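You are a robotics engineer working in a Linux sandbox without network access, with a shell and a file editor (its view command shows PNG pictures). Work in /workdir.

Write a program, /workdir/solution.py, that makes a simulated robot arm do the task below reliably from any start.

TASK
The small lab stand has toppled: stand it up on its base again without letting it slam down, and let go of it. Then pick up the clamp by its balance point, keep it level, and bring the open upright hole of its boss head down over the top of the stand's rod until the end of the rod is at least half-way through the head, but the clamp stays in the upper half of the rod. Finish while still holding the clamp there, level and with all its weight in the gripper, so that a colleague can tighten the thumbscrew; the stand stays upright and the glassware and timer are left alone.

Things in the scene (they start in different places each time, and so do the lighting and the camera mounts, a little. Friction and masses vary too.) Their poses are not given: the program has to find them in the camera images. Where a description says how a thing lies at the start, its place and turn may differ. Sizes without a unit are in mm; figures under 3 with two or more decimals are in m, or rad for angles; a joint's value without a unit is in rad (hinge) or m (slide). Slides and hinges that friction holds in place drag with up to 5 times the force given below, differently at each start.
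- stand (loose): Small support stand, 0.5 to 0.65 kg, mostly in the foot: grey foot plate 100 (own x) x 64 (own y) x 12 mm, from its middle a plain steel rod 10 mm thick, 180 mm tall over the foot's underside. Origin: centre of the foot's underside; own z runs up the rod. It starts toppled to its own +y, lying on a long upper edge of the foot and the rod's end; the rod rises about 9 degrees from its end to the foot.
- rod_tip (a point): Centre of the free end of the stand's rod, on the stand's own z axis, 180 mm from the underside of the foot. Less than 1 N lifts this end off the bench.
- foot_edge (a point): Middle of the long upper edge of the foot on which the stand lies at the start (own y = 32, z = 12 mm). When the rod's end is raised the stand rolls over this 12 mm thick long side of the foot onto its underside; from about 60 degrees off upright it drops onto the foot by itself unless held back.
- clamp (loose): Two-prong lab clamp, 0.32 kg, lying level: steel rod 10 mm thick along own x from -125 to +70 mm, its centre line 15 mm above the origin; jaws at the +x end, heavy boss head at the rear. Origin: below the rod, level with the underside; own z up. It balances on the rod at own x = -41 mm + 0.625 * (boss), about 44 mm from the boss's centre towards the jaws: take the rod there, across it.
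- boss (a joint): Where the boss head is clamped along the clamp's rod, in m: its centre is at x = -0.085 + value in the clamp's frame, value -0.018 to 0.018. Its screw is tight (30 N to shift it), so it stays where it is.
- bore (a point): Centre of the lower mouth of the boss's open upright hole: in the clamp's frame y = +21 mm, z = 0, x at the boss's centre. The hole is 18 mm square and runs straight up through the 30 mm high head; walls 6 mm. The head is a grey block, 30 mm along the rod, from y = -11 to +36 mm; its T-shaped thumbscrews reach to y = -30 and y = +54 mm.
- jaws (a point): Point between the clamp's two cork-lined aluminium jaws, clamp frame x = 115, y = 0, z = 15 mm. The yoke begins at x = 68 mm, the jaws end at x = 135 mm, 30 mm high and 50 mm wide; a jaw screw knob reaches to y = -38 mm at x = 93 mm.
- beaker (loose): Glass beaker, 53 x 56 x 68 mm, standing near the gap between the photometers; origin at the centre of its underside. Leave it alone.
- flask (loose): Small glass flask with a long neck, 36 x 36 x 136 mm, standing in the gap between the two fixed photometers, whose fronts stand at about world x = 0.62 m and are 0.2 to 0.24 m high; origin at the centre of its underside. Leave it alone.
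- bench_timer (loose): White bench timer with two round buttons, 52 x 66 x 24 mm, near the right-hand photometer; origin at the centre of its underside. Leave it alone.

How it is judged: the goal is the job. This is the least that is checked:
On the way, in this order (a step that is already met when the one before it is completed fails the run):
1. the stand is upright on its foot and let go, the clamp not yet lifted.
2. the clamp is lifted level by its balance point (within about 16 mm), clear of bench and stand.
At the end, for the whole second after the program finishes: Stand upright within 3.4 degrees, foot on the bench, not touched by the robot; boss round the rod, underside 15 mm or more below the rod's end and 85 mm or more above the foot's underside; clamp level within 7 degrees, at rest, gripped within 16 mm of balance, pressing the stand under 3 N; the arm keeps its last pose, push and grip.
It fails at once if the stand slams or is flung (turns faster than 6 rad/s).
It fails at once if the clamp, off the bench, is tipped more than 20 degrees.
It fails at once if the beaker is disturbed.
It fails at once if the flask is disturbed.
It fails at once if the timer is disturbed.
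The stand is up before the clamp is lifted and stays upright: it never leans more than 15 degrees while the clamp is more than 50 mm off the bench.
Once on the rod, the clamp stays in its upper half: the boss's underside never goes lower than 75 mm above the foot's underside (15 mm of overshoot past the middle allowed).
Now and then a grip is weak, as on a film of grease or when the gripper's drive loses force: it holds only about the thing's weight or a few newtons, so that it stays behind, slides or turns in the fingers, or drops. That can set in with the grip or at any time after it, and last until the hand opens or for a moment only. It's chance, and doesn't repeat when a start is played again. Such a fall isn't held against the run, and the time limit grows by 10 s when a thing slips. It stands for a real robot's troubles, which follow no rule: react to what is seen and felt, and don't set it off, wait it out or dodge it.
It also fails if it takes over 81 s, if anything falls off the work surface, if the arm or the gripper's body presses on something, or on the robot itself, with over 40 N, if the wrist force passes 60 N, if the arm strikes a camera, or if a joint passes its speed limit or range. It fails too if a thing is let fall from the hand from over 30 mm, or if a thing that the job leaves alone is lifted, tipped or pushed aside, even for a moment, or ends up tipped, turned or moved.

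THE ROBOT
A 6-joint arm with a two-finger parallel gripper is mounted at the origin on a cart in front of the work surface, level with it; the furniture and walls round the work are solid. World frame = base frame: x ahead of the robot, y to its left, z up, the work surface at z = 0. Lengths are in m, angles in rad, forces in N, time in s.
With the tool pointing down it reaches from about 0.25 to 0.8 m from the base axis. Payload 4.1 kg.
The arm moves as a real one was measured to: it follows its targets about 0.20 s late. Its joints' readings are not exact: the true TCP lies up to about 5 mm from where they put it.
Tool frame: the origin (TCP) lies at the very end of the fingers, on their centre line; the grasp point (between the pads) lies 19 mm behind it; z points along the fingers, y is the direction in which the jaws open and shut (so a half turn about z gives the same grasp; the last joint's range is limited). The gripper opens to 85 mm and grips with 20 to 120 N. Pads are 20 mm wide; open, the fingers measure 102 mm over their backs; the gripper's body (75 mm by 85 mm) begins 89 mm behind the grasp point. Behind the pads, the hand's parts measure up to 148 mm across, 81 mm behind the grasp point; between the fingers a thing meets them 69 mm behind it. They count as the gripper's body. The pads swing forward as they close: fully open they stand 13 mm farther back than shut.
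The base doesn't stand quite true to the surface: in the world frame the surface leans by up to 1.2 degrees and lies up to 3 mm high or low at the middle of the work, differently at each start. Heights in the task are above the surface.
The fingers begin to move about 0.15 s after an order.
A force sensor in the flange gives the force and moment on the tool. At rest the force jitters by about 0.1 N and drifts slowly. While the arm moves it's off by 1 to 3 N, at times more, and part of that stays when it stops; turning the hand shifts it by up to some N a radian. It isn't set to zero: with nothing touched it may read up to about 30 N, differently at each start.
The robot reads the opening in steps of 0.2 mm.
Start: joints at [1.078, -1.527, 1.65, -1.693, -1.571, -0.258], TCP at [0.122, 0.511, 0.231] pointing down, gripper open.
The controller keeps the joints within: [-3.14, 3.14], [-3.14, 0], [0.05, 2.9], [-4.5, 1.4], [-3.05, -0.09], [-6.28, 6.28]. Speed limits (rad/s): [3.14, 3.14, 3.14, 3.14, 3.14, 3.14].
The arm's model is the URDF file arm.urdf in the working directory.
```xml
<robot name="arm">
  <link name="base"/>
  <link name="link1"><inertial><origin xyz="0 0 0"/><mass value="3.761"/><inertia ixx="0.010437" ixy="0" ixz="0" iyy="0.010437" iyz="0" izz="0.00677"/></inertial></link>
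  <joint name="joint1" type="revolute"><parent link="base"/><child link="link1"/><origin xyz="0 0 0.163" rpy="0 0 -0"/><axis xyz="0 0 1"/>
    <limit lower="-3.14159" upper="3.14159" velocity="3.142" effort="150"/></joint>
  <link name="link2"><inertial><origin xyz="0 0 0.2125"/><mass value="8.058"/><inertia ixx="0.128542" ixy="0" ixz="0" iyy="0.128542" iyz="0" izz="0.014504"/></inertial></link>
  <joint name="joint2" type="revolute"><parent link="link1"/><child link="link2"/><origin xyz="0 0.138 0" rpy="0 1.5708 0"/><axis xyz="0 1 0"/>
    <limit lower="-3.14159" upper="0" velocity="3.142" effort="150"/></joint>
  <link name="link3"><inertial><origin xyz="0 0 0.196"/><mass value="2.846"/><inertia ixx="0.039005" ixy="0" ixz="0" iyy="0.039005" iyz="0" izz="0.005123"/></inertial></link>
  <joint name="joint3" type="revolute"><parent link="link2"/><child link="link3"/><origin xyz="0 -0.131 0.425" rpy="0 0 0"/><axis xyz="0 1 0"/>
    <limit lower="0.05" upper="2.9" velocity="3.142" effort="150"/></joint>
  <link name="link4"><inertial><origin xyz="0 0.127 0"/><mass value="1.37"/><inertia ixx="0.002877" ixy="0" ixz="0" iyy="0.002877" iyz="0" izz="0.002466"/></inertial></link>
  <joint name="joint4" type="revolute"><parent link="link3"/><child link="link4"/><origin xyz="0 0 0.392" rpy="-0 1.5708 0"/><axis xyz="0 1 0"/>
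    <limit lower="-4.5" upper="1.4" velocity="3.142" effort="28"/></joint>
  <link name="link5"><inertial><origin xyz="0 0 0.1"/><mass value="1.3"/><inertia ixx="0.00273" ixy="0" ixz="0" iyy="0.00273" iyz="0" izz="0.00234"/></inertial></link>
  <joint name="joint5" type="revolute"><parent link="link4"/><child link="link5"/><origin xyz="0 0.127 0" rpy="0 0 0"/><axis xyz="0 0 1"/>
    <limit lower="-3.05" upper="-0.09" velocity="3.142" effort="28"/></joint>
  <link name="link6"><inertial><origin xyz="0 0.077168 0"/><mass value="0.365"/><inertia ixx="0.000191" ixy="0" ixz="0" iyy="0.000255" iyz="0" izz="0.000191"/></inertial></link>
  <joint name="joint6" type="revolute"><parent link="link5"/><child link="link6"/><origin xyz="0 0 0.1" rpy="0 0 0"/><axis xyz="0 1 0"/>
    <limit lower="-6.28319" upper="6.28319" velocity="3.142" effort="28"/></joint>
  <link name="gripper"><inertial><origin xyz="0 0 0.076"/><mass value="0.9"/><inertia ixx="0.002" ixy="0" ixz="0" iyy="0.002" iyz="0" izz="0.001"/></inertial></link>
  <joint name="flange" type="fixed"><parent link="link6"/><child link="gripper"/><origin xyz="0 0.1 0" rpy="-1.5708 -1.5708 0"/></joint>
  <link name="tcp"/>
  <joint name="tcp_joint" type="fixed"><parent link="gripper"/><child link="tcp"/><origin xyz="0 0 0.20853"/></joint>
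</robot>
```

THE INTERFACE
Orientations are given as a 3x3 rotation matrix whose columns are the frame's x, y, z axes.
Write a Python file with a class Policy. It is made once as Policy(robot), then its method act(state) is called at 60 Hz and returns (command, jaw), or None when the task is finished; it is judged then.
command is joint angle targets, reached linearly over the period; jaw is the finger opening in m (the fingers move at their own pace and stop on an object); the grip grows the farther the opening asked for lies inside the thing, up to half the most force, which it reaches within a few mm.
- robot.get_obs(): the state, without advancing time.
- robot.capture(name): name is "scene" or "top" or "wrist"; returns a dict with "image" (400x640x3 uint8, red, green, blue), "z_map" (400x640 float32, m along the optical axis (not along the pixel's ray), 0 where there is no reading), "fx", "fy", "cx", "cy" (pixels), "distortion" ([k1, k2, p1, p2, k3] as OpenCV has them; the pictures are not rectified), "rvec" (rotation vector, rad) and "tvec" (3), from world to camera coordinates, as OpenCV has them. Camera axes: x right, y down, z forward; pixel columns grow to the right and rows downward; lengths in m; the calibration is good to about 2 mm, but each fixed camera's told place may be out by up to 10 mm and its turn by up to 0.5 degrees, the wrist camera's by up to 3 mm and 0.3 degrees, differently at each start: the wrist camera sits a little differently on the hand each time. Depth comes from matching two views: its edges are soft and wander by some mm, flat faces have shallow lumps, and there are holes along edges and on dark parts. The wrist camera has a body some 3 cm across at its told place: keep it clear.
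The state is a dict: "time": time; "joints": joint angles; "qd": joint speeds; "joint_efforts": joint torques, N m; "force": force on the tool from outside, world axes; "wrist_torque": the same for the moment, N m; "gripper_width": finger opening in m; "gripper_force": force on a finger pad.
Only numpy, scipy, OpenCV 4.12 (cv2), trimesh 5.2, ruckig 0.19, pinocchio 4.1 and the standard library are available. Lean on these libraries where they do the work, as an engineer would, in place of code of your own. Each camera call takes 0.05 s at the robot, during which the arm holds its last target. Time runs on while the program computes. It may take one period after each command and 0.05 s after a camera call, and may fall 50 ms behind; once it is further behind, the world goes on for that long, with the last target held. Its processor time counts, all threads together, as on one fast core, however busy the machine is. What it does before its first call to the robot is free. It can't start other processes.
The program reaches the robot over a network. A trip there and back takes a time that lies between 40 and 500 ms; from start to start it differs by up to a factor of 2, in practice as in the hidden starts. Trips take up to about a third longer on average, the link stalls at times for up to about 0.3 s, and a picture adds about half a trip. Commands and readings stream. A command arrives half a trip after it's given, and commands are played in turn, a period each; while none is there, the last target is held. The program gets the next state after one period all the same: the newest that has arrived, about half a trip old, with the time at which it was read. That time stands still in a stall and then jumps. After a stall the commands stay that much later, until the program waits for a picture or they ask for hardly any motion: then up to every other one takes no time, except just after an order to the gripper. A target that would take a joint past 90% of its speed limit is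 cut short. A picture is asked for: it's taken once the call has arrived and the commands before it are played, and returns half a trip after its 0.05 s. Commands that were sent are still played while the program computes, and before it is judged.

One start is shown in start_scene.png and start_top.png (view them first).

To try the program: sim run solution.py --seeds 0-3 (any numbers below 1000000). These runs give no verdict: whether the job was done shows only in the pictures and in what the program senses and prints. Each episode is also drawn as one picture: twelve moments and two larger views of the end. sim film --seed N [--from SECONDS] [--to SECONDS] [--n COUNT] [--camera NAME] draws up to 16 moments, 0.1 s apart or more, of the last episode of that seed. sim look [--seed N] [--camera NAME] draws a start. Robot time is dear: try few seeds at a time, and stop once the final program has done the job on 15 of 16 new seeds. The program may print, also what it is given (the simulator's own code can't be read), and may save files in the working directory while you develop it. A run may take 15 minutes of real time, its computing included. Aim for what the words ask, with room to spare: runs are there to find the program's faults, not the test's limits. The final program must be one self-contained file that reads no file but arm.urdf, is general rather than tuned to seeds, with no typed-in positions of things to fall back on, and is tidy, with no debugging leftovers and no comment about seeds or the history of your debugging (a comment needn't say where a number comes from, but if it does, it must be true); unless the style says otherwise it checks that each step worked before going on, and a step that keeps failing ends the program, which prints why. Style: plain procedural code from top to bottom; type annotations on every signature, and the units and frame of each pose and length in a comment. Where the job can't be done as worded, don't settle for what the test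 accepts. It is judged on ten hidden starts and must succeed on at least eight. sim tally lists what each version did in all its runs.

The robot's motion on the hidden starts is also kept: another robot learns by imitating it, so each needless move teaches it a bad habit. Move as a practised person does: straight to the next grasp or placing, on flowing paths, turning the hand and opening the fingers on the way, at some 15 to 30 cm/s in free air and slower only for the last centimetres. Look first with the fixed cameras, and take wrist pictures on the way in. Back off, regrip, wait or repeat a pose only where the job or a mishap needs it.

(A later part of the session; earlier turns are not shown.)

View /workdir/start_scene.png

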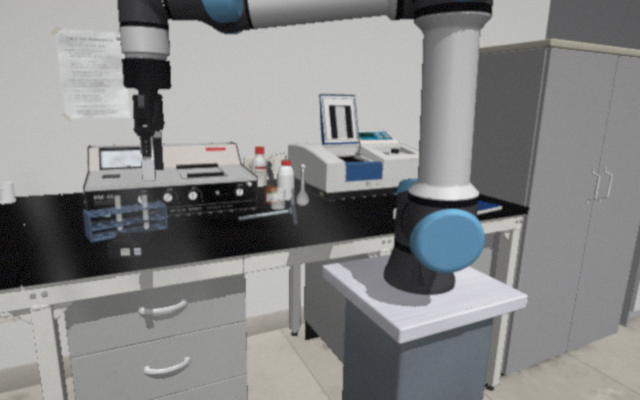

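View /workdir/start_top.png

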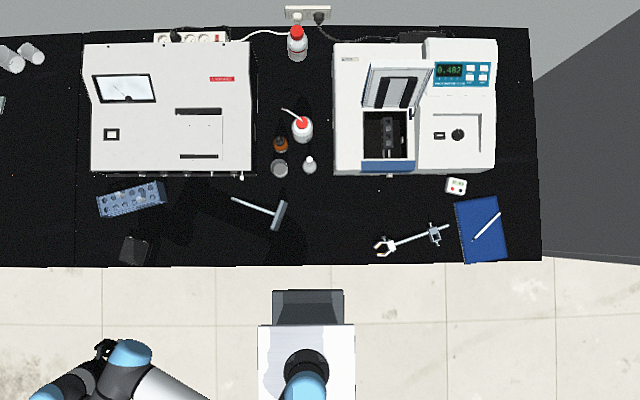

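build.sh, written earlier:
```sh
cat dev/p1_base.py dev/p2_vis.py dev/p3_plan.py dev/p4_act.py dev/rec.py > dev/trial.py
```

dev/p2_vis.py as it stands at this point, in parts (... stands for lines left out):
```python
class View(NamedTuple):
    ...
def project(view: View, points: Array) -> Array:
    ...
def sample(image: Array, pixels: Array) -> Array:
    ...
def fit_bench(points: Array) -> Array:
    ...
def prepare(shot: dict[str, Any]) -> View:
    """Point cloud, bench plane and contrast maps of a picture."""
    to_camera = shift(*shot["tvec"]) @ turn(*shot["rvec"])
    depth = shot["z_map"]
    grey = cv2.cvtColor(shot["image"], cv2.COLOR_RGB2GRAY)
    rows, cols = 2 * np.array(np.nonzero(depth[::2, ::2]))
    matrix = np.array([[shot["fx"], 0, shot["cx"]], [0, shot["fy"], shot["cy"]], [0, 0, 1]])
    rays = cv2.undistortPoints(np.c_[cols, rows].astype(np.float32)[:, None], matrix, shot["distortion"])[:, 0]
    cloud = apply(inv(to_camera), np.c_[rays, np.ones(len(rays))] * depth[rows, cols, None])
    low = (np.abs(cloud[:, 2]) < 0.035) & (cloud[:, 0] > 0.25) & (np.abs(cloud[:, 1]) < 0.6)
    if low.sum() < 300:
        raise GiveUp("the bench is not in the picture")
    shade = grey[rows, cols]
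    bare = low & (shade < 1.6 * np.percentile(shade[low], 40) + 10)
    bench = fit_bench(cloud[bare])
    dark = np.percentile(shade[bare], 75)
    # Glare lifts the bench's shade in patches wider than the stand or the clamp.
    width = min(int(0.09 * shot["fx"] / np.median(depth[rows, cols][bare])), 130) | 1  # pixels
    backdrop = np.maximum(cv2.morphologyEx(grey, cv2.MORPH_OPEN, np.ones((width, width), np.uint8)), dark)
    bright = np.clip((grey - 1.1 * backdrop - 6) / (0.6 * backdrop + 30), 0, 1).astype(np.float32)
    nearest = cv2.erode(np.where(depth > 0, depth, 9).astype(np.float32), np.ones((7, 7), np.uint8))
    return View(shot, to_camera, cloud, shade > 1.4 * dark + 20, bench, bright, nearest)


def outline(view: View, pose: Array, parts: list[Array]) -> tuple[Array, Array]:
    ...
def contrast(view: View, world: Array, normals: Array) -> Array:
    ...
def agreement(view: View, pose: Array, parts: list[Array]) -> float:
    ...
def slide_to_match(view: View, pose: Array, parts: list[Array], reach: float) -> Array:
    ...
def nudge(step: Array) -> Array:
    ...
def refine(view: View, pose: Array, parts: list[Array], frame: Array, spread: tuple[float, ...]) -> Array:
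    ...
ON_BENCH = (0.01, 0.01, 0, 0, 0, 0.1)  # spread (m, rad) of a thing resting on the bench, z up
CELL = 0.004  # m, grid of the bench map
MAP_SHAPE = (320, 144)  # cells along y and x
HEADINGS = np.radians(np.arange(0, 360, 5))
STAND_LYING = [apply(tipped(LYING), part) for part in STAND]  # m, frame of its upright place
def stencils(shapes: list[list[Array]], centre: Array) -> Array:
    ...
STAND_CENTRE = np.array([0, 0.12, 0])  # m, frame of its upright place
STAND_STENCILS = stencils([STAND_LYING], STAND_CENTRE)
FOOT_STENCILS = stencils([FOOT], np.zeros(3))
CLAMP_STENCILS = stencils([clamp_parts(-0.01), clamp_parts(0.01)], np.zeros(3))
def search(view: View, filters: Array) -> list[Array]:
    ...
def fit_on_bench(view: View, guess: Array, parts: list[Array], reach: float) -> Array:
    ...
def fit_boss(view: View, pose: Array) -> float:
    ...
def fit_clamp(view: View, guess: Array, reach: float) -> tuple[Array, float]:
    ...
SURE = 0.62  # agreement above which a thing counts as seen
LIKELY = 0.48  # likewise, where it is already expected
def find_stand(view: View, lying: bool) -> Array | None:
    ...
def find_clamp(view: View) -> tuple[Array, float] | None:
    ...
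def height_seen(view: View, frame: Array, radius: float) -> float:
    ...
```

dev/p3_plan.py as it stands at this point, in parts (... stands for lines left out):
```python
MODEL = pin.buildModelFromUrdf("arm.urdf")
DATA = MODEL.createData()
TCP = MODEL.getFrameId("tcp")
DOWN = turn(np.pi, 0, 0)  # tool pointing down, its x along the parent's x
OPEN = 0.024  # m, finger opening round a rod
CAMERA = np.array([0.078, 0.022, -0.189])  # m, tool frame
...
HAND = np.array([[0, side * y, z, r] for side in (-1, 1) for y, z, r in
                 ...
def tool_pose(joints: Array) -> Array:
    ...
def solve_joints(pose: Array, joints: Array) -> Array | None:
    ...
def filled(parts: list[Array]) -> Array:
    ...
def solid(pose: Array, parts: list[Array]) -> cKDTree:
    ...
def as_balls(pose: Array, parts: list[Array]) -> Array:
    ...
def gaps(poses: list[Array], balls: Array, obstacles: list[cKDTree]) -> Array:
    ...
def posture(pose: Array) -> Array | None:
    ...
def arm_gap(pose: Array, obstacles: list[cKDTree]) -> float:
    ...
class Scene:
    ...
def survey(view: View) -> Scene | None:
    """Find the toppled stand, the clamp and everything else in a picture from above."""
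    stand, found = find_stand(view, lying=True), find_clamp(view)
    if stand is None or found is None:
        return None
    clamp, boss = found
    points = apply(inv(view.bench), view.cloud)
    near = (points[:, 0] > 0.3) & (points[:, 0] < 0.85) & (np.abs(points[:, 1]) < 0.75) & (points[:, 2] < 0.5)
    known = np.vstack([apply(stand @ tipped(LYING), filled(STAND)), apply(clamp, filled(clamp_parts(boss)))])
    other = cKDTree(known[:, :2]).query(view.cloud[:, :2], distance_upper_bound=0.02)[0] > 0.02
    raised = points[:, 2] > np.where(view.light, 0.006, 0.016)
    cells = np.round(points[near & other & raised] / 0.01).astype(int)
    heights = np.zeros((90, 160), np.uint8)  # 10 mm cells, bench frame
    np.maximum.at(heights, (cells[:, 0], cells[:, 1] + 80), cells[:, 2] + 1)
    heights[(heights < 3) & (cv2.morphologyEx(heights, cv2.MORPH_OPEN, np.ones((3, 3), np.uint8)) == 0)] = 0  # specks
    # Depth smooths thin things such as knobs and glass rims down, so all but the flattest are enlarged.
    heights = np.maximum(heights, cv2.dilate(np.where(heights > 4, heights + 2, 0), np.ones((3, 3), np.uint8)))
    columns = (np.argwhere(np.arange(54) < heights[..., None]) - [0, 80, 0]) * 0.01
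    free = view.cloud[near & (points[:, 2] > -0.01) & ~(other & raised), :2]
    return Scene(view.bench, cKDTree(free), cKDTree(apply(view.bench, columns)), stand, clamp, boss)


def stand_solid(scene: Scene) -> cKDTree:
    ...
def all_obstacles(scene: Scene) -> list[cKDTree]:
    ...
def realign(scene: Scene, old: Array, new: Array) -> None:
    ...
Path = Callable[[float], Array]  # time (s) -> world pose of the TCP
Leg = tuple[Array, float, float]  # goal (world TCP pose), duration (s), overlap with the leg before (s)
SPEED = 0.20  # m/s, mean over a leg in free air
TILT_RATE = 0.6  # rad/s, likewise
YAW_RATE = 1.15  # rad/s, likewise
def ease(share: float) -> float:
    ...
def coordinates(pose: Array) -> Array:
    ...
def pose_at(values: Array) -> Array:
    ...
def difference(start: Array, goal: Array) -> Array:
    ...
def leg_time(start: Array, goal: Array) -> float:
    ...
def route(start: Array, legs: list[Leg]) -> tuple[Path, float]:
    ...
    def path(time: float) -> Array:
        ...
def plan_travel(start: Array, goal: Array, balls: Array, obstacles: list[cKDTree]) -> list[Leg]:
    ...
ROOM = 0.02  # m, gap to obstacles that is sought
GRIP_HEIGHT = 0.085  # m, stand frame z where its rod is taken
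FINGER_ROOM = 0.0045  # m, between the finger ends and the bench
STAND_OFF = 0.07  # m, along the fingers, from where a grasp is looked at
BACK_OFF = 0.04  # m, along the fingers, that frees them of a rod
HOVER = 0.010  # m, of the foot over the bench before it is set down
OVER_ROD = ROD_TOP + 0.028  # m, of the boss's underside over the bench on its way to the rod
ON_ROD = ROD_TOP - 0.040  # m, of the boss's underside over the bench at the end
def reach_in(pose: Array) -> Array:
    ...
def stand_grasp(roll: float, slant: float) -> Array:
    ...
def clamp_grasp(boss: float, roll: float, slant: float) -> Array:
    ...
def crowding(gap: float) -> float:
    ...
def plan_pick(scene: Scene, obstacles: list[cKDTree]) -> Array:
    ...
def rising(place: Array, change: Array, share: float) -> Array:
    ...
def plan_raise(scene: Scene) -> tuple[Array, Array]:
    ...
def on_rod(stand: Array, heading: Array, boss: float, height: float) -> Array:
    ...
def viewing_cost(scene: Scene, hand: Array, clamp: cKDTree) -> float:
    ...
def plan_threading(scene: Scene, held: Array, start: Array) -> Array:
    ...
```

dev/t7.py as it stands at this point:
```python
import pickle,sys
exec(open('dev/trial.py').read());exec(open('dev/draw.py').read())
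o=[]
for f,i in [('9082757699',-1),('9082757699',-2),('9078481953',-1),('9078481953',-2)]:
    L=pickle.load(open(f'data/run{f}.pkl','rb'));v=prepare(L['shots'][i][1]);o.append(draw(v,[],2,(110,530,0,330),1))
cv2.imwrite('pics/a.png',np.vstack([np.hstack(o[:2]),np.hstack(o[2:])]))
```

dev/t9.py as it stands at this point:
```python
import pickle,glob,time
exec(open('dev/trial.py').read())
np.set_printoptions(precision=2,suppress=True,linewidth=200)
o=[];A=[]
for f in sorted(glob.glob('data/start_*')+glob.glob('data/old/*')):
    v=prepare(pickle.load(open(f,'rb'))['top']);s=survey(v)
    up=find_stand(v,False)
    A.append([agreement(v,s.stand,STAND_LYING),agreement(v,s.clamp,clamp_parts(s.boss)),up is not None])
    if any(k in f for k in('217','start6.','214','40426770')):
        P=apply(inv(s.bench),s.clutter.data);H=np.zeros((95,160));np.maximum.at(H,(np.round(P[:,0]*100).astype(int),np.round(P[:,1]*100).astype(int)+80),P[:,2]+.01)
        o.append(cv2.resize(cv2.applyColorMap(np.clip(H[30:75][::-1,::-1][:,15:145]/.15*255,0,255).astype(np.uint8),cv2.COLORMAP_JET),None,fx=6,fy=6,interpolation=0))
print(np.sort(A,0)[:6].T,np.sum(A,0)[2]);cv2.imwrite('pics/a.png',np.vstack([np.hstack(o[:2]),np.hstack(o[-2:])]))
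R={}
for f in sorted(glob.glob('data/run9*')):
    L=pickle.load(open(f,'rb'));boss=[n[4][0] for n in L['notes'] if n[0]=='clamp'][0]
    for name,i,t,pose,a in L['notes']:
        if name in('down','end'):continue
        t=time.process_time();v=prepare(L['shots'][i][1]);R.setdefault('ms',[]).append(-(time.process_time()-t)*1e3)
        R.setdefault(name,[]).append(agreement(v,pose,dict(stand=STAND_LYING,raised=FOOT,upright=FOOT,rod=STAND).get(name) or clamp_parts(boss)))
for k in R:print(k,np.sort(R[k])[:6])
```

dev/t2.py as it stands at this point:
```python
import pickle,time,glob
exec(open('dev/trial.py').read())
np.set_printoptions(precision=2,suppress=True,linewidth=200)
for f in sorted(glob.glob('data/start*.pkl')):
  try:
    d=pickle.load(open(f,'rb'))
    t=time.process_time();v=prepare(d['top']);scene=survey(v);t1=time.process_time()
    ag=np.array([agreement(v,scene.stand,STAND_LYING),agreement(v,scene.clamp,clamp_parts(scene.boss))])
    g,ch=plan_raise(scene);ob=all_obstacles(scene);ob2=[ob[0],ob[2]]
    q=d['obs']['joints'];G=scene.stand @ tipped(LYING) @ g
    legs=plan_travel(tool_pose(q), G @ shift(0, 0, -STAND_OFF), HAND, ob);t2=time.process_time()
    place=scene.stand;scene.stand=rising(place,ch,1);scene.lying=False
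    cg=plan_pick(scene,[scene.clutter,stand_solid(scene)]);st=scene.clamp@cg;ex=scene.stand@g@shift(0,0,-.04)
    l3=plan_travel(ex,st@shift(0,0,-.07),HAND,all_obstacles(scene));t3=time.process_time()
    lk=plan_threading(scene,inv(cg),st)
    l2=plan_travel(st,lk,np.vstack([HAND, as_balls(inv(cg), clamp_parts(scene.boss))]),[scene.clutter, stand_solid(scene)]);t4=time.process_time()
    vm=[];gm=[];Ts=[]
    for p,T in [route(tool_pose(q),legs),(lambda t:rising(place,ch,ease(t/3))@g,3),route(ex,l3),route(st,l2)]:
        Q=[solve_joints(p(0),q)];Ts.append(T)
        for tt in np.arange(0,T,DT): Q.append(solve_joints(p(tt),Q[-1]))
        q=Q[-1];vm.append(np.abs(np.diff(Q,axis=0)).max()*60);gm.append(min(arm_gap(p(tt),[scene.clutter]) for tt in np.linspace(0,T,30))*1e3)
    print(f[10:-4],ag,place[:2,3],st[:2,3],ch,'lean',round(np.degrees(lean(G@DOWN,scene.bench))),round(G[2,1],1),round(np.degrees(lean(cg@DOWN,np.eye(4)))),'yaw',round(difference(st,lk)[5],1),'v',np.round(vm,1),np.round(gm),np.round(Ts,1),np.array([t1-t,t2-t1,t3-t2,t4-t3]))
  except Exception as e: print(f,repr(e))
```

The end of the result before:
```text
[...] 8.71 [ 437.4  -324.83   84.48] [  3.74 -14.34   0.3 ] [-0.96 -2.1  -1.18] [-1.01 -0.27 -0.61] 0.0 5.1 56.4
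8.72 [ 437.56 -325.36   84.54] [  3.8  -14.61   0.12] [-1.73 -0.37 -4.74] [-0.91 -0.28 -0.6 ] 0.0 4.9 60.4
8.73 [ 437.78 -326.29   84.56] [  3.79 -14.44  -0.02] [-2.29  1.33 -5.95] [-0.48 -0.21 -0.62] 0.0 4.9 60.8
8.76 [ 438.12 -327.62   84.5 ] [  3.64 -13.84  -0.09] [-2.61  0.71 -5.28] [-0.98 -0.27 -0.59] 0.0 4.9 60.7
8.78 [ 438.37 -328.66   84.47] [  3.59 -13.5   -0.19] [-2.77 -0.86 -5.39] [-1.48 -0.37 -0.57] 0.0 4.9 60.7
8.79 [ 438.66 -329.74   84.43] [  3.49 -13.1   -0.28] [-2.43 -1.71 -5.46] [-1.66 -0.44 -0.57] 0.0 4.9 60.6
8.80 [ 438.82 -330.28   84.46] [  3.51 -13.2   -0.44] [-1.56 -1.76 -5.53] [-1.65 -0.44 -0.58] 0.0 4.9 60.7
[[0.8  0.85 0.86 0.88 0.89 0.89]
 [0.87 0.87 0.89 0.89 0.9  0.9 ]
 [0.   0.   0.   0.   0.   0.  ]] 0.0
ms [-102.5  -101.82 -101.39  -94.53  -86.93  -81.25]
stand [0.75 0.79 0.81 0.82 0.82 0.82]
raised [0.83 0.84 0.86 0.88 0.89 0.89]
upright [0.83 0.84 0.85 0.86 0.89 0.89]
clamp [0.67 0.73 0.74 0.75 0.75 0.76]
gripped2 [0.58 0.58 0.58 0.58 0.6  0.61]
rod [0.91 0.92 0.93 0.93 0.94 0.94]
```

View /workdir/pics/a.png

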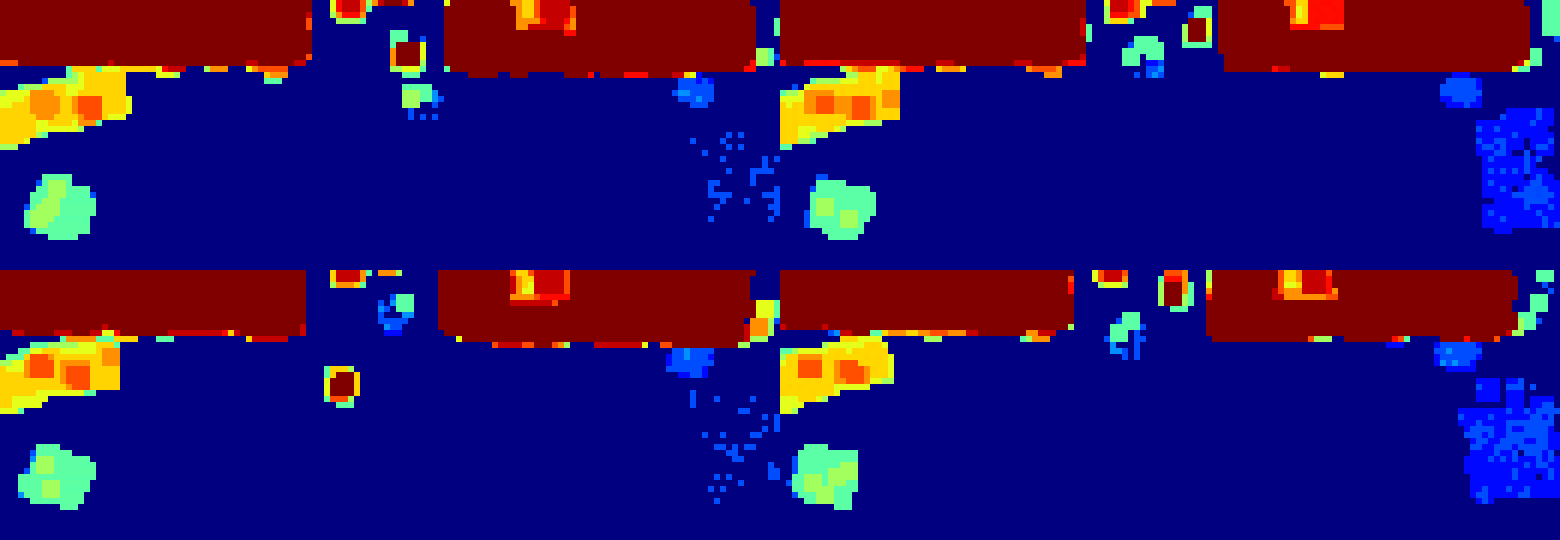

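```bash
cd /workdir; python - <<'E'
exec(open('dev/ed.py').read())
sub('dev/p2_vis.py',[("    return View(shot, to_camera, cloud, shade > 1.4 * dark + 20,","    light = shot[\"image\"][rows, cols].max(1) > 1.4 * backdrop[rows, cols].clip(0, 2 * dark) + 20\n    return View(shot, to_camera, cloud, light,")])
f='dev/p3_plan.py'
between(f,'    raised = points','    columns =','''    taken = other & ((points[:, 2] > 0.016) | view.light & (points[:, 2] > -0.01))
    cells = np.round(points[near & taken] / 0.01).astype(int)
    heights = np.zeros((90, 160), np.uint8)  # 10 mm cells, bench frame
    np.maximum.at(heights, (cells[:, 0], cells[:, 1] + 80), np.maximum(cells[:, 2], 0) + 1)
    small, large = np.ones((3, 3), np.uint8), np.ones((7, 7), np.uint8)
    heights[(heights < 3) & (cv2.morphologyEx(heights, cv2.MORPH_OPEN, small) == 0)] = 0  # specks
    # Depth sees through glass and smooths thin things down, so each cell takes the height of the
    # tallest near it, and all but the flattest things are enlarged.
    heights = np.where(heights > 0, cv2.dilate(heights, large), 0)
    heights = np.where(heights > 1, heights, 0)  # glare
    heights = np.maximum(heights, cv2.dilate(np.where(heights > 4, heights + 2, 0), small))
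''')
sub(f,[("~(other & raised)","(points[:, 2] < 0.016)")])
E
sh dev/build.sh; cat > dev/t10.py <<'E'
import pickle,glob,time
exec(open('dev/trial.py').read())
o=[]
for f in sorted(glob.glob('data/start_*')+glob.glob('data/old/*')):
    v=prepare(pickle.load(open(f,'rb'))['top']);s=survey(v)
    P=apply(inv(s.bench),s.clutter.data);H=np.zeros((95,160));np.maximum.at(H,(np.round(P[:,0]*100).astype(int),np.round(P[:,1]*100).astype(int)+80),P[:,2]+.01)
    o.append(cv2.resize(cv2.applyColorMap(np.clip(H[33:75][::-1,::-1][:,40:140]/.2*255,0,255).astype(np.uint8),cv2.COLORMAP_JET),None,fx=3,fy=3,interpolation=0))
cv2.imwrite('pics/a.png',np.vstack([np.hstack(o[i:i+6]) for i in range(0,72,6)]))
E
python dev/t10.py
```

View /workdir/pics/a.png

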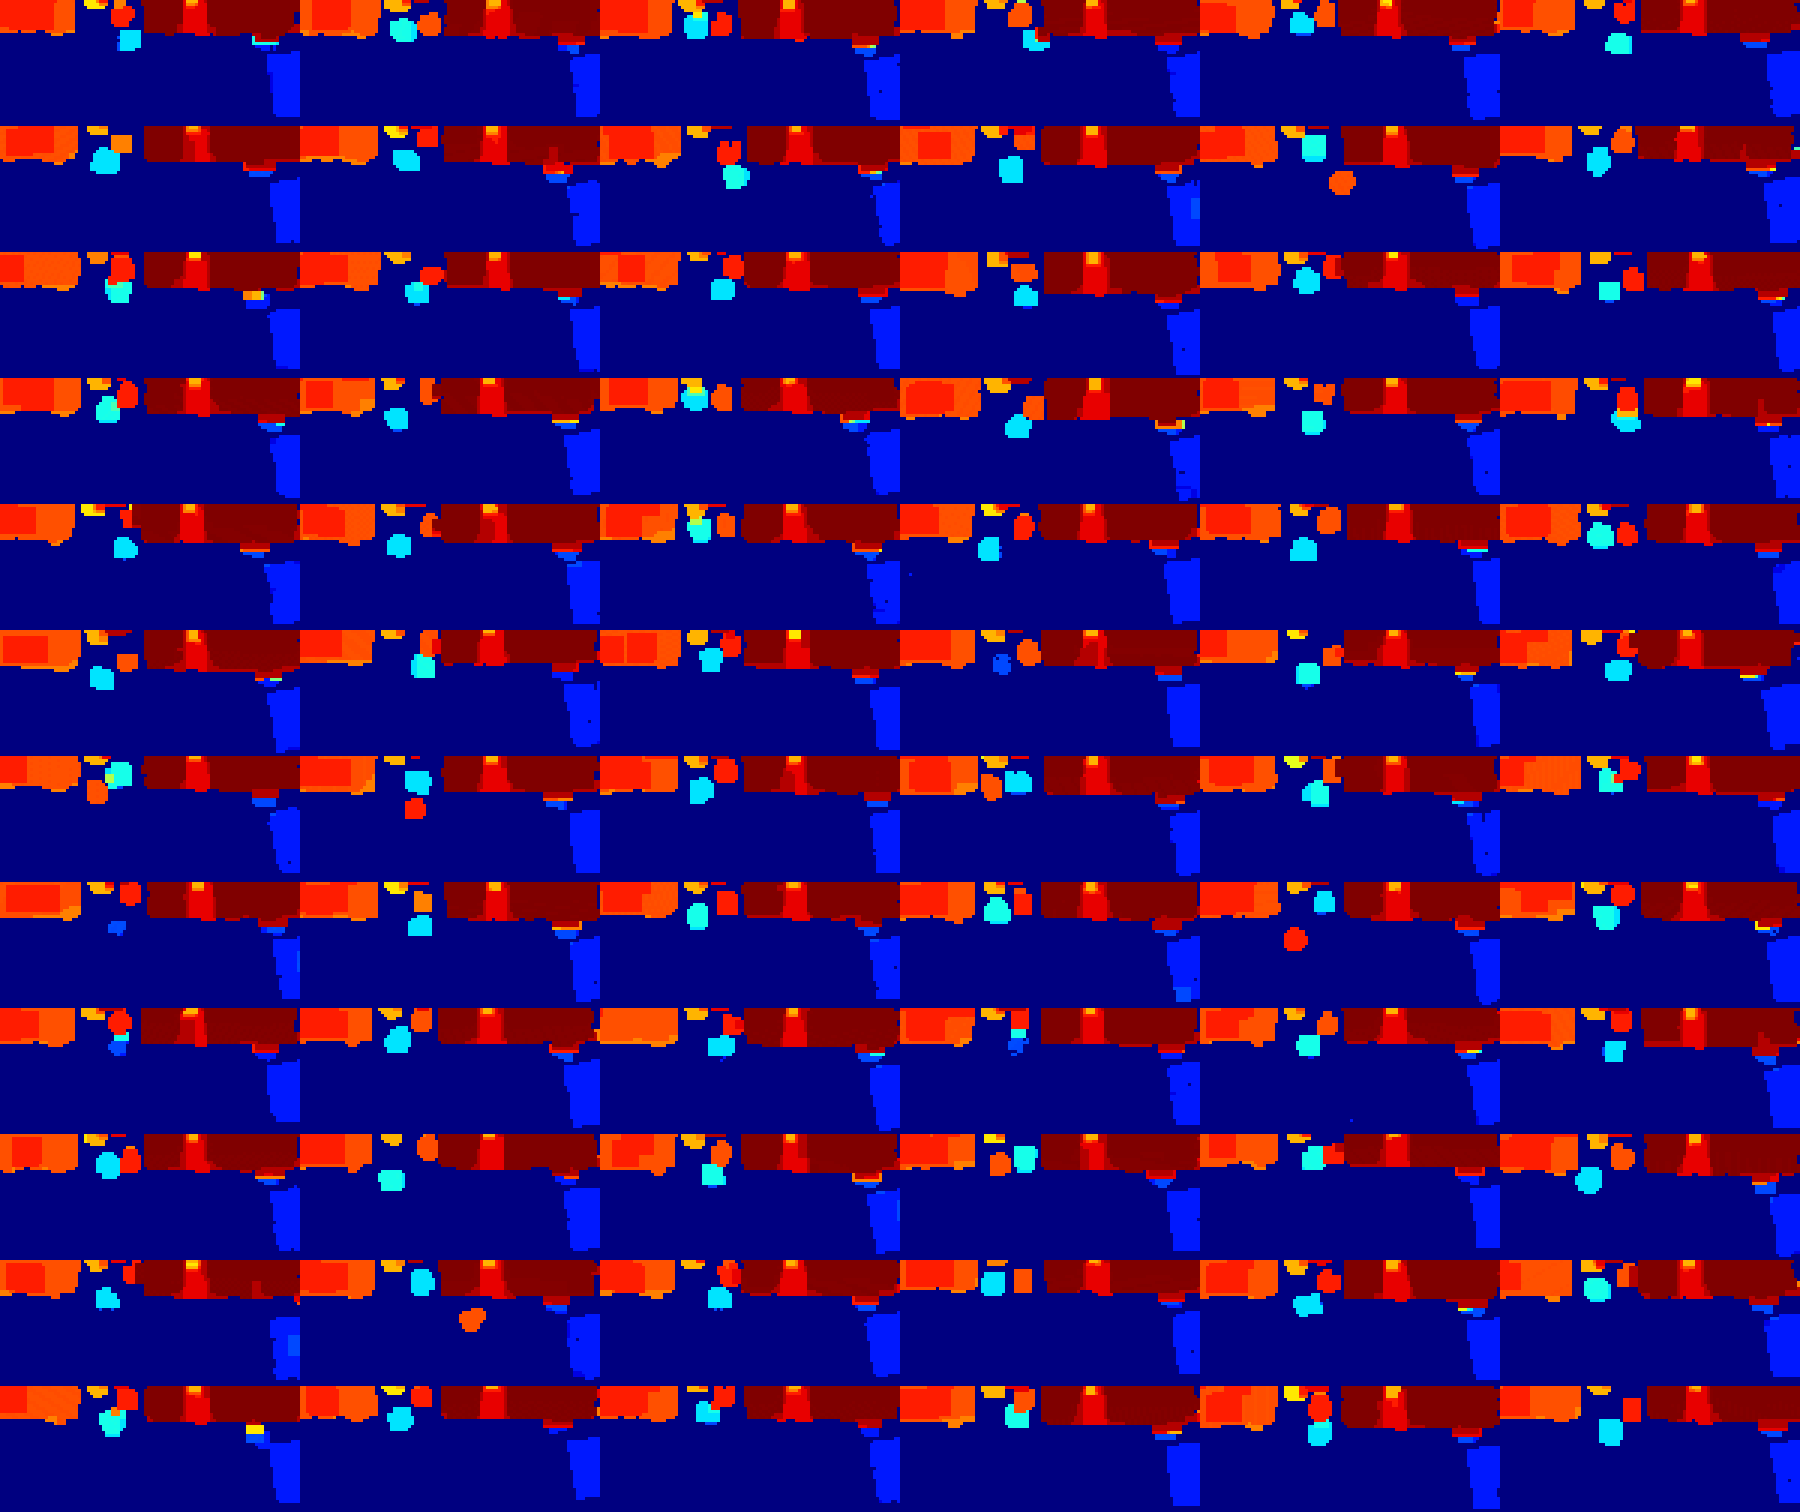

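```bash
cd /workdir; python - <<'E'
exec(open('dev/ed.py').read())
sub('dev/p3_plan.py',[("np.where(heights > 4, heights + 2, 0)","np.where(heights > 3, np.maximum(heights + 2, 8), 0)"),("are enlarged.","are enlarged, to at least a beaker's height.")])
sub('dev/t2.py',[("glob.glob('data/start*.pkl')","glob.glob('data/start*.pkl')+glob.glob('data/old/*')")])
E
sh dev/build.sh; python dev/t2.py | sed 's/v \[[^]]*\]//'
```

```text
tart0 [0.94 0.92] [0.42 0.06] [ 0.5  -0.17] [0.   0.   0.35] lean 48 0.0 0 yaw 0.0  [30. 25. 35. 35.] [3.4 3.  1.9 1.9] [0.47 0.18 0.03 0.07]
tart1 [0.99 0.94] [ 0.46 -0.34] [0.53 0.13] [0. 0. 0.] lean 40 -0.0 0 yaw -0.0  [19. 28. 27. 35.] [4.4 3.  3.3 2.7] [0.48 0.15 0.14 0.21]
tart2 [0.98 0.95] [ 0.47 -0.37] [0.56 0.2 ] [ 0.    0.   -0.35] lean 48 0.0 15 yaw 0.0  [35. 33.  9. 20.] [4.4 3.  4.4 2.7] [0.47 0.19 0.3  0.05]
tart3 [1.   0.92] [0.43 0.03] [ 0.56 -0.21] [0. 0. 0.] lean 42 -0.2 15 yaw 0.0  [25. 32. 35. 28.] [3.7 3.  2.1 2. ] [0.49 0.15 0.03 0.07]
tart38394024 [0.98 0.93] [ 0.53 -0.34] [0.47 0.17] [ 0.    0.   -0.35] lean 56 -0.0 0 yaw -0.0  [35. 19. 21. 35.] [4.4 3.  3.4 2.4] [0.48 0.22 0.14 0.05]
tart39434622 [0.89 0.92] [0.53 0.21] [ 0.56 -0.28] [ 0.    0.   -0.35] lean 24 -0.0 8 yaw -0.0  [26. 26. 30. 17.] [2.7 3.  2.7 3.6] [0.49 0.2  0.03 0.08]
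tart39985541 [0.98 0.93] [ 0.5 -0.3] [0.47 0.02] [0. 0. 0.] lean 48 -0.0 0 yaw 0.3  [33. 33. 22. 35.] [4.2 3.  2.5 1.6] [0.48 0.16 0.15 0.06]
tart4 [0.96 0.94] [ 0.53 -0.4 ] [0.46 0.09] [-0.04  0.04  0.  ] lean 48 0.0 0 yaw 0.3  [22. 20. 15. 35.] [4.8 3.  3.1 2.4] [0.5  0.23 0.15 0.07]
tart40426770 [0.8  0.89] [0.56 0.27] [ 0.51 -0.34] [-0.02 -0.02  0.  ] lean 28 -0.2 0 yaw 0.0  [16.  9. 16. 35.] [2.8 3.  3.2 3.8] [0.44 0.21 0.06 0.08]
tart47412790 [1.   0.94] [0.43 0.21] [ 0.46 -0.21] [0. 0. 0.] lean 40 0.0 0 yaw -0.0  [26. 22. 35. 35.] [3.2 3.  2.4 3. ] [0.38 0.1  0.02 0.09]
tart5 [0.99 0.93] [0.46 0.18] [ 0.46 -0.29] [0. 0. 0.] lean 32 0.0 0 yaw -0.0  [22. 16. 22. 35.] [2.9 3.  2.6 3.6] [0.51 0.16 0.04 0.3 ]
tart50160620 [0.96 0.92] [0.57 0.27] [ 0.51 -0.23] [-0.02  0.   -0.35] lean 28 -0.2 0 yaw -0.0  [18. 20. 34. 35.] [2.7 3.  2.7 3.6] [0.55 0.24 0.02 0.1 ]
tart50246793 [0.98 0.92] [ 0.5  -0.27] [0.49 0.19] [0. 0. 0.] lean 32 -0.0 0 yaw 0.3  [28. 34. 31. 35.] [4.2 3.  3.2 2.1] [0.5  0.16 0.16 0.06]
tart51377305 [0.99 0.92] [0.52 0.07] [ 0.44 -0.31] [ 0.    0.02 -0.35] lean 24 0.0 0 yaw 0.0  [29. 22. 32. 35.] [2.8 3.  2.6 3.1] [0.5  0.22 0.02 0.08]
tart56637497 [0.95 0.94] [0.59 0.04] [ 0.55 -0.28] [-0.02  0.02  0.  ] lean 44 -0.6 8 yaw 0.0  [-2.  3. 13. 24.] [3.3 3.  2.6 3.2] [0.47 0.28 0.04 0.25]
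tart59584982 [0.98 0.94] [ 0.45 -0.18] [0.56 0.16] [0. 0. 0.] lean 40 -0.0 22 yaw -0.0  [24. 35. 35. 25.] [3.5 3.  2.6 1.6] [0.85 0.28 0.35 0.1 ]
tart6 [0.86 0.91] [0.52 0.14] [ 0.53 -0.34] [0. 0. 0.] lean 28 -0.2 0 yaw 0.3  [22. 19. 35. 35.] [3.2 3.  2.6 3.5] [0.74 0.24 0.05 0.19]
tart60513398 [0.98 0.94] [ 0.48 -0.29] [0.44 0.08] [0. 0. 0.] lean 48 -0.0 0 yaw -0.0  [20. 35. 30. 35.] [4.1 3.  2.8 1.9] [0.68 0.23 0.14 0.07]
tart61835319 [1.   0.94] [0.53 0.01] [ 0.53 -0.24] [-0.02  0.    0.  ] lean 35 -0.2 0 yaw 0.0  [14. 20. 25. 35.] [3.  3.  2.3 2.3] [0.52 0.2  0.02 0.09]
tart65452848 [0.99 0.92] [0.42 0.11] [ 0.44 -0.28] [0.   0.02 0.  ] lean 40 -0.0 0 yaw -0.0  [23. 17. 35. 35.] [3.1 3.  2.3 2.8] [0.35 0.09 0.02 0.07]
tart68383138 [0.89 0.92] [0.56 0.21] [ 0.49 -0.13] [-0.02 -0.02  0.  ] lean 32 0.0 0 yaw -0.0  [18. 16. 29. 35.] [2.9 3.  2.3 3.1] [0.45 0.18 0.02 0.27]
tart68727721 [0.98 0.94] [ 0.55 -0.3 ] [0.45 0.  ] [-0.02  0.    0.  ] lean 50 -0.2 0 yaw 0.3  [33. 30. 35. 35.] [4.4 3.  2.4 1.6] [0.47 0.17 0.17 0.07]
tart7 [0.98 0.93] [ 0.5  -0.14] [0.43 0.19] [0. 0. 0.] lean 35 -0.3 0 yaw 0.0  [22. 21. 35. 35.] [3.6 3.  2.9 1.6] [0.48 0.15 0.19 0.04]
tart71926642 [0.97 0.94] [ 0.47 -0.38] [0.5  0.06] [0. 0. 0.] lean 56 0.0 0 yaw 0.0  [35. 32.  7. 35.] [4.5 3.  3.1 2. ] [0.44 0.16 0.29 0.05]
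tart74246830 [0.9  0.87] [0.5  0.09] [ 0.52 -0.35] [ 0.    0.   -0.35] lean 24 -0.0 0 yaw 0.0  [33. 19. 28. 31.] [2.6 3.  2.6 3.1] [0.47 0.2  0.02 0.08]
tart77332143 [1.   0.94] [0.42 0.23] [ 0.51 -0.24] [0. 0. 0.] lean 40 0.0 0 yaw -0.0  [25. 20. 35. 35.] [3.  3.  2.6 3. ] [0.47 0.15 0.02 0.07]
tart78624066 [0.97 0.95] [ 0.54 -0.3 ] [0.56 0.13] [-0.02  0.    0.  ] lean 54 -0.6 8 yaw 0.0  [17. 29. 35. 22.] [4.5 3.  3.1 2.4] [0.7  0.26 0.33 0.35]
tart81926940 [0.92 0.93] [0.49 0.28] [ 0.48 -0.19] [0. 0. 0.] lean 40 -0.0 0 yaw 0.0  [20. 11. 35. 35.] [2.9 3.  2.6 3.2] [0.6  0.21 0.04 0.14]
tart83875848 [0.98 0.94] [0.44 0.19] [ 0.59 -0.27] [0. 0. 0.] lean 24 0.0 22 yaw -0.5  [25. 22. 33. 10.] [2.8 3.  2.7 3.1] [0.68 0.3  0.11 0.3 ]
tart86353935 [0.89 0.92] [0.52 0.01] [ 0.44 -0.21] [-0.02  0.04  0.  ] lean 24 0.0 0 yaw -0.0  [26. 26. 30. 35.] [3.1 3.  2.6 2.8] [0.5  0.17 0.02 0.25]
tart87556646 [0.92 0.91] [0.4  0.02] [ 0.51 -0.32] [ 0.02 -0.02  0.  ] lean 24 0.0 0 yaw 0.0  [27. 26. 35. 35.] [3.1 3.  2.6 2.3] [0.45 0.15 0.02 0.07]
tart90809403 [0.97 0.94] [ 0.52 -0.25] [0.57 0.23] [0. 0. 0.] lean 35 -0.2 15 yaw -0.0  [20. 26. 35. 25.] [4.2 3.  3.4 2.2] [0.49 0.16 0.2  0.05]
_200 [1.  0.9] [0.47 0.22] [ 0.49 -0.35] [0. 0. 0.] lean 24 -0.0 0 yaw 0.0  [35. 28. 35. 35.] [3.2 3.  3.1 3.7] [0.45 0.16 0.02 0.08]
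_201 [1.   0.92] [0.5  0.23] [ 0.52 -0.17] [0. 0. 0.] lean 32 -0.0 0 yaw -0.0  [23. 20. 35. 35.] [2.9 3.  2.3 3. ] [0.47 0.16 0.02 0.09]
_202 [1.   0.93] [0.57 0.17] [ 0.53 -0.24] [0. 0. 0.] lean 40 -0.0 0 yaw -0.0  [ 9.  5. 31. 32.] [3.  3.  2.4 3.2] [0.47 0.28 0.03 0.07]
_203 [0.99 0.93] [0.53 0.21] [ 0.51 -0.18] [0. 0. 0.] lean 28 -0.2 0 yaw 0.0  [24. 16. 35. 35.] [3.2 3.  2.6 3. ] [0.47 0.17 0.02 0.08]
_204 [1.   0.94] [0.43 0.16] [ 0.49 -0.26] [0. 0. 0.] lean 32 -0.0 0 yaw 0.0  [21. 18. 35. 35.] [2.9 3.  2.3 2.8] [0.47 0.15 0.02 0.07]
_205 [0.99 0.94] [0.52 0.08] [ 0.51 -0.26] [-0.07  0.    0.  ] lean 24 -0.0 0 yaw 0.0  [25. 13. 30. 35.] [3.  3.  2.6 2.8] [0.34 0.34 0.02 0.26]
_206 [0.99 0.89] [0.49 0.05] [ 0.54 -0.37] [0. 0. 0.] lean 24 -0.0 0 yaw 0.0  [25. 18. 24. 19.] [3.  3.  2.6 3.1] [0.46 0.15 0.02 0.12]
_207 [1.  0.9] [0.51 0.14] [ 0.52 -0.38] [ 0.    0.   -0.35] lean 24 0.0 0 yaw 0.0  [29. 20. 25. 29.] [2.6 3.  2.8 3.5] [0.47 0.19 0.02 0.08]
_208 [0.99 0.94] [0.42 0.19] [ 0.55 -0.34] [0. 0. 0.] lean 32 0.0 8 yaw 0.0  [27. 23. 35. 19.] [3.  3.  3.  3.7] [0.48 0.16 0.03 0.08]
_209 [0.99 0.92] [ 0.45 -0.35] [0.56 0.19] [0. 0. 0.] lean 32 0.0 15 yaw -0.0  [26. 32. 28. 21.] [4.4 3.  3.6 2.6] [0.47 0.16 0.16 0.05]
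_210 [0.99 0.93] [ 0.45 -0.38] [0.45 0.23] [0. 0. 0.] lean 56 0.0 0 yaw -0.0  [35. 35. 16. 35.] [4.4 3.  4.6 2.9] [0.56 0.17 0.31 0.05]
_211 [1.   0.92] [0.42 0.13] [ 0.48 -0.34] [0. 0. 0.] lean 24 0.0 0 yaw 0.0  [27. 26. 35. 35.] [2.8 3.  2.6 3.2] [0.49 0.16 0.02 0.09]
_212 [0.98 0.91] [ 0.57 -0.36] [0.48 0.07] [-0.04  0.   -0.35] lean 50 -0.3 0 yaw 0.3  [35. 26. 33. 35.] [4.6 3.  3.  2. ] [0.46 0.4  0.15 0.07]
_213 [0.98 0.92] [ 0.42 -0.32] [0.49 0.22] [0. 0. 0.] lean 42 -0.3 0 yaw 0.0  [22. 27. 35. 35.] [4.2 3.  3.6 2.6] [0.47 0.18 0.16 0.07]
_214 [0.88 0.92] [0.54 0.15] [ 0.54 -0.2 ] [-0.07  0.07 -0.7 ] lean 24 -0.0 8 yaw 0.0  [29. 22. 32. 24.] [2.6 3.  2.6 2.8] [0.44 1.12 0.03 0.24]
_215 [1.   0.91] [0.55 0.17] [ 0.5  -0.38] [-0.02  0.   -0.35] lean 24 0.0 0 yaw 0.0  [25. 22. 35. 35.] [2.8 3.  3.  3.9] [0.48 0.22 0.02 0.09]
_216 [1.   0.94] [0.46 0.21] [ 0.54 -0.23] [0. 0. 0.] lean 24 0.0 0 yaw 0.0  [25. 25. 17. 22.] [2.7 3.  2.6 3.4] [0.48 0.24 0.04 0.48]
_217 [0.93 0.87] [0.46 0.18] [ 0.44 -0.35] [-0.02  0.    0.  ] lean 24 0.0 0 yaw 0.0  [25. 25. 27. 35.] [2.7 3.  2.8 3.6] [0.71 0.15 0.02 0.09]
_218 [1.   0.95] [0.45 0.04] [ 0.52 -0.39] [0. 0. 0.] lean 24 0.0 0 yaw 0.0  [24. 24. 35. 35.] [2.9 3.  2.6 2.9] [0.47 0.15 0.02 0.07]
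_219 [0.99 0.92] [ 0.53 -0.34] [0.53 0.04] [ 0.    0.   -0.35] lean 48 0.0 15 yaw 0.3  [35. 19. 21. 23.] [4.4 3.  2.8 1.8] [0.48 0.2  0.14 0.13]
_220 [0.99 0.92] [ 0.53 -0.17] [0.5  0.15] [ 0.    0.   -0.35] lean 56 -0.0 0 yaw 0.0  [35. 19. 19. 35.] [3.7 3.  2.5 1.5] [0.8  0.32 0.26 0.09]
_221 [0.85 0.91] [0.56 0.23] [ 0.41 -0.28] [-0.04  0.02 -0.35] lean 28 -0.2 0 yaw 0.0  [32. 26. 31. 35.] [2.5 3.  2.8 3.6] [0.75 0.53 0.02 0.09]
_222 [0.99 0.9 ] [ 0.52 -0.26] [0.44 0.14] [0. 0. 0.] lean 50 -0.2 0 yaw 0.0  [35. 30. 26. 35.] [4.1 3.  2.9 1.9] [0.61 0.24 0.31 0.09]
_223 [0.99 0.95] [ 0.48 -0.4 ] [0.47 0.26] [0. 0. 0.] lean 48 -0.0 0 yaw 0.0  [26. 32. 15. 35.] [4.7 3.  4.8 3.1] [0.81 0.22 0.35 0.07]
_224 [0.99 0.92] [ 0.5  -0.25] [0.58 0.15] [0. 0. 0.] lean 32 0.0 22 yaw -0.0  [30. 35. 30. 28.] [4.1 3.  2.9 2.3] [0.55 0.24 0.17 0.18]
_225 [0.99 0.91] [0.51 0.04] [ 0.52 -0.35] [0. 0. 0.] lean 32 0.0 0 yaw 0.0  [10.  7. 29. 29.] [3.2 3.  2.3 2.9] [0.57 0.16 0.02 0.12]
_226 [0.94 0.91] [0.42 0.05] [ 0.48 -0.39] [0.02 0.   0.  ] lean 24 0.0 0 yaw 0.0  [26. 25. 35. 35.] [3.  3.  2.6 3. ] [0.54 0.17 0.03 0.5 ]
_227 [0.98 0.93] [ 0.53 -0.23] [0.44 0.1 ] [-0.02  0.    0.  ] lean 50 -0.2 0 yaw 0.0  [35. 32. 33. 35.] [4.  3.  2.6 1.6] [0.77 0.18 0.16 0.04]
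_228 [0.92 0.91] [0.45 0.15] [ 0.56 -0.35] [0. 0. 0.] lean 24 -0.0 15 yaw 0.0  [28. 27. 35. 22.] [2.9 3.  2.8 3.7] [0.48 0.19 0.04 0.29]
_229 [1.   0.92] [0.49 0.14] [ 0.46 -0.39] [ 0.    0.   -0.35] lean 24 0.0 0 yaw 0.3  [27. 23. 32. 35.] [2.9 3.  3.  4.1] [0.59 0.24 0.08 0.33]
_230 [0.99 0.93] [ 0.48 -0.31] [0.45 0.28] [0. 0. 0.] lean 48 -0.0 0 yaw -0.0  [35. 35. 11. 35.] [4.2 3.  4.2 2.8] [0.49 0.16 0.22 0.05]
_231 [0.98 0.91] [ 0.49 -0.39] [0.48 0.17] [0. 0. 0.] lean 32 -0.0 0 yaw 0.0  [23. 30. 15. 35.] [4.7 3.  3.7 2.6] [0.56 0.18 0.21 0.06]
_232 [0.97 0.95] [ 0.52 -0.24] [0.48 0.11] [0. 0. 0.] lean 40 0.0 0 yaw -0.0  [17. 24. 30. 35.] [4.  3.  2.6 1.6] [0.61 0.23 0.27 0.08]
_233 [0.98 0.95] [ 0.43 -0.37] [0.56 0.19] [0. 0. 0.] lean 48 -0.0 22 yaw 0.0  [31. 35. 24. 28.] [4.4 3.  3.7 2.7] [0.66 0.2  0.25 0.1 ]
_234 [0.99 0.94] [0.57 0.2 ] [ 0.51 -0.28] [-0.04  0.02  0.  ] lean 28 -0.3 0 yaw 0.3  [21. 22. 22. 35.] [2.8 3.  2.7 3.5] [0.82 0.46 0.05 0.2 ]
_235 [0.99 0.94] [ 0.54 -0.39] [0.52 0.08] [-0.02  0.02  0.  ] lean 50 -0.2 0 yaw 0.0  [35. 35. 26. 21.] [4.8 3.  3.1 2.2] [0.76 0.26 0.33 0.1 ]
_236 [0.98 0.95] [ 0.48 -0.37] [0.54 0.14] [0. 0. 0.] lean 56 -0.0 0 yaw -0.0  [35. 35. 14. 35.] [4.5 3.  3.4 2.4] [0.5  0.17 0.16 0.05]
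_237 [0.97 0.93] [0.47 0.06] [ 0.44 -0.25] [0. 0. 0.] lean 35 0.3 0 yaw -0.0  [22. 19. 19. 35.] [2.9 3.  2.3 2.8] [0.81 0.22 0.05 0.58]
_238 [1.   0.93] [0.41 0.06] [ 0.52 -0.36] [0. 0. 0.] lean 24 0.0 0 yaw -0.0  [27. 28. 22. 22.] [2.8 3.  2.6 2.8] [0.83 0.21 0.05 0.15]
_239 [0.98 0.92] [0.45 0.03] [ 0.45 -0.32] [0. 0. 0.] lean 32 -0.0 0 yaw -0.0  [25. 21. 35. 35.] [3.3 3.  2.3 2.5] [0.46 0.15 0.02 0.06]
```

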